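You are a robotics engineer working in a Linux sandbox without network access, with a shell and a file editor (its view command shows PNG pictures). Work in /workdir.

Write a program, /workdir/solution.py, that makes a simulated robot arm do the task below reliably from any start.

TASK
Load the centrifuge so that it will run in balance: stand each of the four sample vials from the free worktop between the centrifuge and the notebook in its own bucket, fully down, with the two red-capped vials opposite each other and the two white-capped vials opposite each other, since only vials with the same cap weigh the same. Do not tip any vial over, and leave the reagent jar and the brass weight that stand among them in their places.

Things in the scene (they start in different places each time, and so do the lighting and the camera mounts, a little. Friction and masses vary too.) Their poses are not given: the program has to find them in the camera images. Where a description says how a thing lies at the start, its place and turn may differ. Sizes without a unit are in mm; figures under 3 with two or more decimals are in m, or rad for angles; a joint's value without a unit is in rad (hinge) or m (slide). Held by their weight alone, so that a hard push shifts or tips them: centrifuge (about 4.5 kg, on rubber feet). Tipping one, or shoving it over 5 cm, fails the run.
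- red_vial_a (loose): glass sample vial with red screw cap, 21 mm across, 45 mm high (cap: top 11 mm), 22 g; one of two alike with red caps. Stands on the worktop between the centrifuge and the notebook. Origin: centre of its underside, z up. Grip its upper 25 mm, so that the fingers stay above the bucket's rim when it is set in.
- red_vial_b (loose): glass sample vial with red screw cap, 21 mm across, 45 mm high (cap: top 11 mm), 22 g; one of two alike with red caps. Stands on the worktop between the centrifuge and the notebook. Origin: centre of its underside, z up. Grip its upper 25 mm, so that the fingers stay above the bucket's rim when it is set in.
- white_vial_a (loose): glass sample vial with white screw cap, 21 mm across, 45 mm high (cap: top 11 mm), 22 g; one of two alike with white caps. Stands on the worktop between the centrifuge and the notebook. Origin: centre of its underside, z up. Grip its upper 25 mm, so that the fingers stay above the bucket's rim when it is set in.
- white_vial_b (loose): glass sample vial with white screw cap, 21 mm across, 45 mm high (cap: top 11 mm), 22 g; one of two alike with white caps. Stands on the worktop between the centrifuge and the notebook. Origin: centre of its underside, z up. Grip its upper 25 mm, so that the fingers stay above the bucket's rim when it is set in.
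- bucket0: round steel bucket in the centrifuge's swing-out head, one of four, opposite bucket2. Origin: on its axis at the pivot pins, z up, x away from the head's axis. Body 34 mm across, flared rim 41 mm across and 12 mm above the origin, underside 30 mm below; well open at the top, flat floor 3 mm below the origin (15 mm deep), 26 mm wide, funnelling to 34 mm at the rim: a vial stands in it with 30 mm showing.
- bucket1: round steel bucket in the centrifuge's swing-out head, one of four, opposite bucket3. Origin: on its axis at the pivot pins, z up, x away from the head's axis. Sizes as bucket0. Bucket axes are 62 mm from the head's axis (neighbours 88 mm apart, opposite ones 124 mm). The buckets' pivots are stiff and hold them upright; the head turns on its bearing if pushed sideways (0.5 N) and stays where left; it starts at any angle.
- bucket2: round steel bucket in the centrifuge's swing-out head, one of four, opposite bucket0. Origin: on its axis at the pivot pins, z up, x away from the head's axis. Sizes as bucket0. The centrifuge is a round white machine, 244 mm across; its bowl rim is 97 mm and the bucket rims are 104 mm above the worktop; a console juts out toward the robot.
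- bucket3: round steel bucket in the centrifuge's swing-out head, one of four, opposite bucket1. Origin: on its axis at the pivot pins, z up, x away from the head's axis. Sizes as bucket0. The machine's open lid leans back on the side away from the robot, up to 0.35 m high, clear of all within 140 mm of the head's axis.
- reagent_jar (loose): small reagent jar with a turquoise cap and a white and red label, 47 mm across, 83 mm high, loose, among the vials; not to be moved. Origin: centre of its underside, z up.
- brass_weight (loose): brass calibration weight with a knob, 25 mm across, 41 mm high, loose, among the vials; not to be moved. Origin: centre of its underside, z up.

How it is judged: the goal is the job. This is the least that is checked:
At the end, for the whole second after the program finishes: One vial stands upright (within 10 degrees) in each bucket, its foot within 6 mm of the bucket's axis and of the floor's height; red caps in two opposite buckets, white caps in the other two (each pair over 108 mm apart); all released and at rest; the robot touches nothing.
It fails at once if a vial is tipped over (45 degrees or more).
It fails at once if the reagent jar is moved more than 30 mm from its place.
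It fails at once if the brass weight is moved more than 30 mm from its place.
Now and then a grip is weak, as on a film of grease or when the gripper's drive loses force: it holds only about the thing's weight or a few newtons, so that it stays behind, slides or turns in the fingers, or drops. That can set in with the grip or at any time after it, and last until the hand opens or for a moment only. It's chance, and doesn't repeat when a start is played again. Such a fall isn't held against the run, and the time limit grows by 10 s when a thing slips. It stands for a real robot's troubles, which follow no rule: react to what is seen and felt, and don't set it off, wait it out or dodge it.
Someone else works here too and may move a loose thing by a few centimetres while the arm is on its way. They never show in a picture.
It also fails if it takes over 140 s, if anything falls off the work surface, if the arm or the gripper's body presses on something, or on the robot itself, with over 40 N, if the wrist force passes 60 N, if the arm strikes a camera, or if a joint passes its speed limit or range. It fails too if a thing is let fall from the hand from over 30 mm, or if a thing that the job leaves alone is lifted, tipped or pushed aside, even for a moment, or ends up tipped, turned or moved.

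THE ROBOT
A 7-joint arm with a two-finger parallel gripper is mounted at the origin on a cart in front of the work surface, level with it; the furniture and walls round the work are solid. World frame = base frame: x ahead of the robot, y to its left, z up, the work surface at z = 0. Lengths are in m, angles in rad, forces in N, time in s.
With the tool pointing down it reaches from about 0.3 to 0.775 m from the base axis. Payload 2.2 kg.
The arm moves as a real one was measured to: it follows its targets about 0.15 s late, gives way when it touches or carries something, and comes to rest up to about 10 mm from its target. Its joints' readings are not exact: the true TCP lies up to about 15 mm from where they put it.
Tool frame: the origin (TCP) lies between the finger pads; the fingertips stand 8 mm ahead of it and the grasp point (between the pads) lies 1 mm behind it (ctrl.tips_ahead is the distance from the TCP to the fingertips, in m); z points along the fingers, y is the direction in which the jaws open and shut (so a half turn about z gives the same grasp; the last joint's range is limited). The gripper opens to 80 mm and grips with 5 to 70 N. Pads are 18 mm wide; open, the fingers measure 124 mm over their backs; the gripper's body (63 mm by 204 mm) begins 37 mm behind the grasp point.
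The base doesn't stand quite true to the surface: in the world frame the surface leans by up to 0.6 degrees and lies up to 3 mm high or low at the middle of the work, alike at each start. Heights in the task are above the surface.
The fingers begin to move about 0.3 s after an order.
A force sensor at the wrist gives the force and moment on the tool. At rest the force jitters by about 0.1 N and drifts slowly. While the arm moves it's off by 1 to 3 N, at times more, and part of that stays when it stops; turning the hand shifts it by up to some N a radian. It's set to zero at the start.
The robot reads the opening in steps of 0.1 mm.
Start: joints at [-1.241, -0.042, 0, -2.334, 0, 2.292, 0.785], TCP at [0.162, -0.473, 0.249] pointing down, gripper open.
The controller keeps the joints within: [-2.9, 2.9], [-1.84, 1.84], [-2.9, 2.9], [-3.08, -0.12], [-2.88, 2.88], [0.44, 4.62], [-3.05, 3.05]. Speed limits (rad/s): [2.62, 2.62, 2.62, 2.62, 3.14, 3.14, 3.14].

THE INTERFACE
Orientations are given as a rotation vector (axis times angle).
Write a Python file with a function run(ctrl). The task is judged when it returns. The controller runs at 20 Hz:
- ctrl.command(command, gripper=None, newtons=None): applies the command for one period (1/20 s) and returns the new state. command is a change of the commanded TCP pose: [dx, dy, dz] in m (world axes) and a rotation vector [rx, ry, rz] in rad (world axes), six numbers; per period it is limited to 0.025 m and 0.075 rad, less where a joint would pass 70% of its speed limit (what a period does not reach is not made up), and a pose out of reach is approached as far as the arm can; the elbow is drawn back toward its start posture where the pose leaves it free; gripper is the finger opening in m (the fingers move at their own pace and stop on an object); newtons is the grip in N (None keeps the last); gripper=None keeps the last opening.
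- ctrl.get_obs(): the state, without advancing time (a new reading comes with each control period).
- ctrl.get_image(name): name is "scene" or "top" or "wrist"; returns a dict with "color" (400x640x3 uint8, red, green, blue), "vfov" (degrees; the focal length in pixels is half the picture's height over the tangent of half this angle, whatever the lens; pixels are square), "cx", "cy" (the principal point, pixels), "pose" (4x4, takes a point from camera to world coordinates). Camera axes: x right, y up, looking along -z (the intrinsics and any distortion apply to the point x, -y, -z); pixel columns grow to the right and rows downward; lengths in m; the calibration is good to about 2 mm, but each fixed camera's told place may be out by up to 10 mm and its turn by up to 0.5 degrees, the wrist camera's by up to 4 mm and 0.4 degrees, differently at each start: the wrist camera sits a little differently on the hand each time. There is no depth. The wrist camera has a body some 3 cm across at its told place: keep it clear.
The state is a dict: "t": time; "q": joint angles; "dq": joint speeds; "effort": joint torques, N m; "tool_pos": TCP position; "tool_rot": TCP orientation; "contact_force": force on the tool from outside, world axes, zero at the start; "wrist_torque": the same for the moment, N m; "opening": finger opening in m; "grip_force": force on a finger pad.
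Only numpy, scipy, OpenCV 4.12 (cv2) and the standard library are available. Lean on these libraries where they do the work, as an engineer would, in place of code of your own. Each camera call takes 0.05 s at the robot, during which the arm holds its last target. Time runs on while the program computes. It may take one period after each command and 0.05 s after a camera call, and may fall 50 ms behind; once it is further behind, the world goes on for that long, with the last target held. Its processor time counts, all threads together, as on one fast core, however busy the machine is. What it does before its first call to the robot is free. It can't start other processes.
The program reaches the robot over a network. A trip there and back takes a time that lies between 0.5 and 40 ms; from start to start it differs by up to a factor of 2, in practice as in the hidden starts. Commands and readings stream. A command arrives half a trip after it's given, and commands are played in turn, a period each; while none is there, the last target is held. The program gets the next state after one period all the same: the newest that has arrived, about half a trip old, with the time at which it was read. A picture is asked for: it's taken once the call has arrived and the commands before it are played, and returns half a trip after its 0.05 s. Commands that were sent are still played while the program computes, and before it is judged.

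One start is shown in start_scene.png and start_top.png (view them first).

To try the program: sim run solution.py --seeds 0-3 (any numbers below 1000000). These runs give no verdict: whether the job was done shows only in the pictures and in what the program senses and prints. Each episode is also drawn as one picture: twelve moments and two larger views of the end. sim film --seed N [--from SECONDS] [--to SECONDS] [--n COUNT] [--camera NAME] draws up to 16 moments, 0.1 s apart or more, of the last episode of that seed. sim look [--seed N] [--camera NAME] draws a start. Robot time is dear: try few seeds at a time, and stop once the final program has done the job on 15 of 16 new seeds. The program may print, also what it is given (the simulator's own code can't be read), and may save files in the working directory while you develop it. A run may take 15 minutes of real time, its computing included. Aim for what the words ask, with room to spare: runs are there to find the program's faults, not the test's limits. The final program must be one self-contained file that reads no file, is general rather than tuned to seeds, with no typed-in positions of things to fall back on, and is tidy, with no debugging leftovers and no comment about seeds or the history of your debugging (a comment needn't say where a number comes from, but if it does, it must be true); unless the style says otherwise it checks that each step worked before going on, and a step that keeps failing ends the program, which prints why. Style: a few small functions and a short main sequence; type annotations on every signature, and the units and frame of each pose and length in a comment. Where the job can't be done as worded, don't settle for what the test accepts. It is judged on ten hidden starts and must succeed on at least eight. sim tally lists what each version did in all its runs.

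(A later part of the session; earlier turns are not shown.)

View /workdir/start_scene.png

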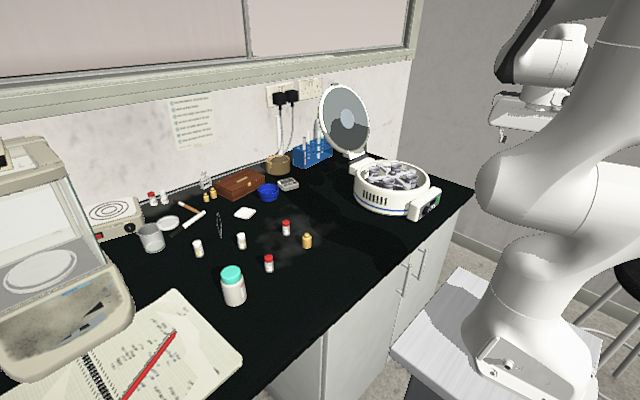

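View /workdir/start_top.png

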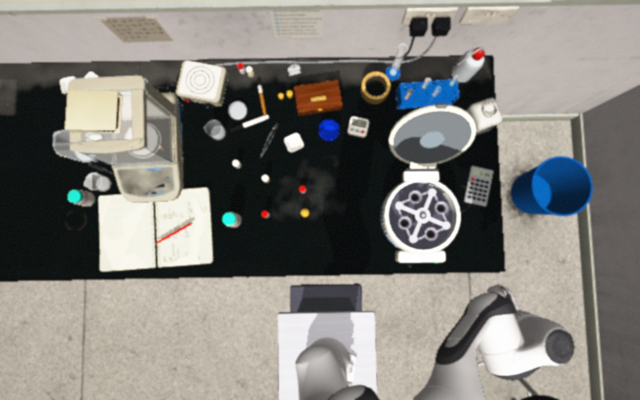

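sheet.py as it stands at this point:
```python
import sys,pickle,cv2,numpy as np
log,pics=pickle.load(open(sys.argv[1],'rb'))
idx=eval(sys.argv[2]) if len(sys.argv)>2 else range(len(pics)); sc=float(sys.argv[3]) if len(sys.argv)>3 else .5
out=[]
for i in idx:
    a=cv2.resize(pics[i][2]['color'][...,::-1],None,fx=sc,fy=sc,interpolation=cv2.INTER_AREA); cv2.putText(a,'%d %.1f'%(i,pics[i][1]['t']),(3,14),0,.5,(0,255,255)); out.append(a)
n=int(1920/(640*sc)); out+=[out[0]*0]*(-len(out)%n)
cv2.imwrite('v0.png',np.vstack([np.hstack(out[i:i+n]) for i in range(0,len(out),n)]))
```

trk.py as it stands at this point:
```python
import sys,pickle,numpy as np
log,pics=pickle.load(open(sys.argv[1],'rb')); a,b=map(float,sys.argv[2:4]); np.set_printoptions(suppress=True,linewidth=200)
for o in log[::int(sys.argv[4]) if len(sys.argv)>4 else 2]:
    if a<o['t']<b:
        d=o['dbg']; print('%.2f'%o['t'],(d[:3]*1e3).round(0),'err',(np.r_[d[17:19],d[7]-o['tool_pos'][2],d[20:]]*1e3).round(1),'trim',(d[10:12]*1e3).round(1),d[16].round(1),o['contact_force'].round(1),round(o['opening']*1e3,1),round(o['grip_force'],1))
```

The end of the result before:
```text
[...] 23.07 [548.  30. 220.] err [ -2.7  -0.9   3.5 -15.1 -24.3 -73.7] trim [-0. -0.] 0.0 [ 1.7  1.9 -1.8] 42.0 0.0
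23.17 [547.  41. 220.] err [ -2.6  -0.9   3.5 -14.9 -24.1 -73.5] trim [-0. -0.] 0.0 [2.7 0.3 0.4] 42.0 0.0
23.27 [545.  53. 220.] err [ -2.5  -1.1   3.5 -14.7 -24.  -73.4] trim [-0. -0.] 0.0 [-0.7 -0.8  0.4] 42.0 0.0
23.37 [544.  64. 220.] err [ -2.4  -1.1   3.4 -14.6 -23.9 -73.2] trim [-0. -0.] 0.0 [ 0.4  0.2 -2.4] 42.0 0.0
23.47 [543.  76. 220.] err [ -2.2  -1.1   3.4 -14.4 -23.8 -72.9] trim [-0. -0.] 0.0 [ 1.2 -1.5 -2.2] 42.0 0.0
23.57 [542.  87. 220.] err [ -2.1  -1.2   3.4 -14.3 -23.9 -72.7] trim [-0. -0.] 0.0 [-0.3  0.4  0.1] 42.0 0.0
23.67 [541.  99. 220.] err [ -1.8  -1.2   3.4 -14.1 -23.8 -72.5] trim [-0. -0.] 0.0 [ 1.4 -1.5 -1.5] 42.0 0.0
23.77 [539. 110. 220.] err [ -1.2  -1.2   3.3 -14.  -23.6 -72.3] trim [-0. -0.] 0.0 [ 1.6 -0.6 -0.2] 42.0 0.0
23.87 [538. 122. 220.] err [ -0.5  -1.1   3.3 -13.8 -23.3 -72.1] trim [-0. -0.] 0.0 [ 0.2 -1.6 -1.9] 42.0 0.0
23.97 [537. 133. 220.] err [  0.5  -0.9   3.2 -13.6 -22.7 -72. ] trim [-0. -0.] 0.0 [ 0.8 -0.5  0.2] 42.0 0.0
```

```bash
cd /workdir; python3 sheet.py d/r13943225.pkl "range(31,40)" 1; python3 trk.py d/r13943225.pkl 61 67 4
```

View /workdir/v0.png

```text
61.08 [580. 153. 144.] err [  2.4   1.6  -0.6 -12.3 -12.8  19. ] trim [-0.1 -0. ] -0.9 [ 1.3  0.  -0.4] 42.0 0.0
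61.28 [583. 144. 118.] err [  1.4   2.2   1.9 -12.3 -19.4  12.1] trim [-0.1 -0. ] -0.9 [ 1.2 -0.5  1.1] 42.0 0.0
61.48 [584. 140. 108.] err [  1.4   2.    3.1 -13.9 -20.    6.9] trim [-0.1 -0. ] -0.9 [-0.3 -0.1 -0.7] 42.0 0.0
61.68 [584. 140. 107.] err [  0.9   1.2   2.  -12.6 -15.4   4.1] trim [-0.1 -0. ] -0.9 [ 0.2 -0.1  0.3] 42.0 0.0
61.94 [583. 141. 104.] err [  0.1   0.6   1.5  -6.6 -10.2  -0.2] trim [0.  0.2] -1.0 [ 0.5 -0.   0. ] 42.0 0.0
62.14 [582. 141.  95.] err [-1.   0.8 -1.5 -2.8 -6.8 -1. ] trim [-0.2  0.6] -1.0 [1.1 0.  0.7] 42.0 0.0
62.34 [583. 138.  85.] err [-0.  -0.4 -0.3 -1.4 -6.1  0.7] trim [-0.6  0.8] -0.9 [ 0.5  1.1 -0.1] 42.0 0.0
62.54 [583. 136.  78.] err [ 0.3  0.1  0.3 -0.5 -3.4  2.2] trim [-0.4  0.5] -0.9 [ 0.4  0.3 -0.3] 42.0 0.0
62.74 [583. 136.  78.] err [-0.4  0.9  0.8  0.   1.   0.7] trim [-0.4  0.6] -0.9 [ 0.4 -0.4 -0.3] 42.0 0.0
63.00 [584. 135.  76.] err [-0.9  0.2  0.3  4.6  5.2 -3.4] trim [-0.6  0.7] -0.8 [0.6 0.3 0.1] 42.0 0.0
63.20 [584. 131.  71.] err [-0.8  0.6 -1.6  8.3  5.8 -2.1] trim [-1.1  0.8] -0.8 [ 0.5 -0.4 -0.3] 42.0 0.0
63.40 [585. 129.  68.] err [-0.1  1.3 -1.1  8.4  5.5  0.3] trim [-1.3  1.3] -0.8 [ 0.6 -0.  -0.4] 42.0 0.0
63.60 [585. 128.  63.] err [-0.1  1.   0.4  3.8  6.6  5. ] trim [-1.4  1.9] -0.9 [ 0.6 -0.2  0. ] 42.0 0.0
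63.80 [586. 126.  57.] err [ 0.9 -0.4 -1.7  0.2  6.3  9.7] trim [-1.3  2. ] -0.9 [0.5 0.2 0.6] 42.0 0.0
64.00 [587. 123.  50.] err [ 2.   0.2 -0.6 -2.3  4.2 11.2] trim [-0.6  1.9] -0.9 [0.2 0.4 0.3] 42.0 0.0
64.20 [587. 121.  44.] err [ 2.3  0.5 -1.  -4.   1.8  6.8] trim [0.6 2.1] -0.9 [0.6 0.4 0.4] 42.0 0.0
64.40 [588. 120.  41.] err [ 1.4  0.1 -1.6 -3.4  0.1  2.4] trim [1.4 2.3] -0.9 [-0.1 -0.2 -0.2] 42.0 0.0
64.60 [588. 120.  41.] err [-0.1 -0.1 -0.  -2.5 -0.2  0.1] trim [1.4 2.3] -0.9 [ 0.7 -0.1 -0.2] 42.0 0.0
64.87 [588. 120.  41.] err [-0.6 -0.8 -0.7 -1.9  0.5 -0.7] trim [1.4 2.3] -0.9 [ 0.6  0.  -0.1] 42.0 0.0
65.07 [588. 120.  41.] err [-0.7 -0.5 -1.  -1.6  0.1 -0.3] trim [1.4 2.3] -0.9 [ 0.8 -0.1 -0.1] 36.6 0.0
65.27 [588. 120.  41.] err [-0.8 -0.6 -1.1 -1.4 -0.2 -0.2] trim [1.4 2.3] -0.9 [ 0.8 -0.   0.1] 20.2 25.0
65.47 [587. 121.  44.] err [-0.8 -0.8 -1.2 -1.4 -0.9 -0.7] trim [1.2 2.1] 0.6 [ 0.7  0.2 -0.1] 20.2 25.0
65.67 [586. 124.  53.] err [-1.1 -1.1  3.3 -4.2 -3.8 -6. ] trim [0.8 1.7] 0.9 [ 1.1 -1.2 -0.3] 20.2 25.0
65.87 [586. 126.  59.] err [-3.6 -2.   5.4 -8.4  5.1 -9.8] trim [-0.3  1. ] 0.9 [ 0.5 -0.5 -0.1] 20.2 25.0
66.07 [586. 126.  59.] err [-1.6 -1.3  3.1 -5.8  4.8 -7.8] trim [-1.2  0.4] 0.9 [0.7 0.1 0.4] 20.2 25.0
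66.27 [586. 126.  59.] err [ 0.2 -0.2  3.6 -3.8  2.1 -5.6] trim [-1.2  0.4] 0.9 [ 0.6 -0.3 -0.8] 20.5 14.0
66.53 [584. 132.  74.] err [-0.2 -0.2  4.2 -4.5  3.5 -4.3] trim [-0.8  0.3] 0.9 [ 0.5 -0.9 -1. ] 20.5 11.6
66.73 [579. 146. 115.] err [-4.3  0.1  8.2 -5.1 11.1 -3.4] trim [-0.5  0.2] 0.9 [ 0.4 -0.5 -1.2] 20.5 11.6
66.93 [573. 164. 171.] err [-8.7 -0.7  5.9 -0.8 20.5 -2. ] trim [-0.3  0.1] 1.0 [ 1.4 -2.  -1.4] 20.5 11.6
```

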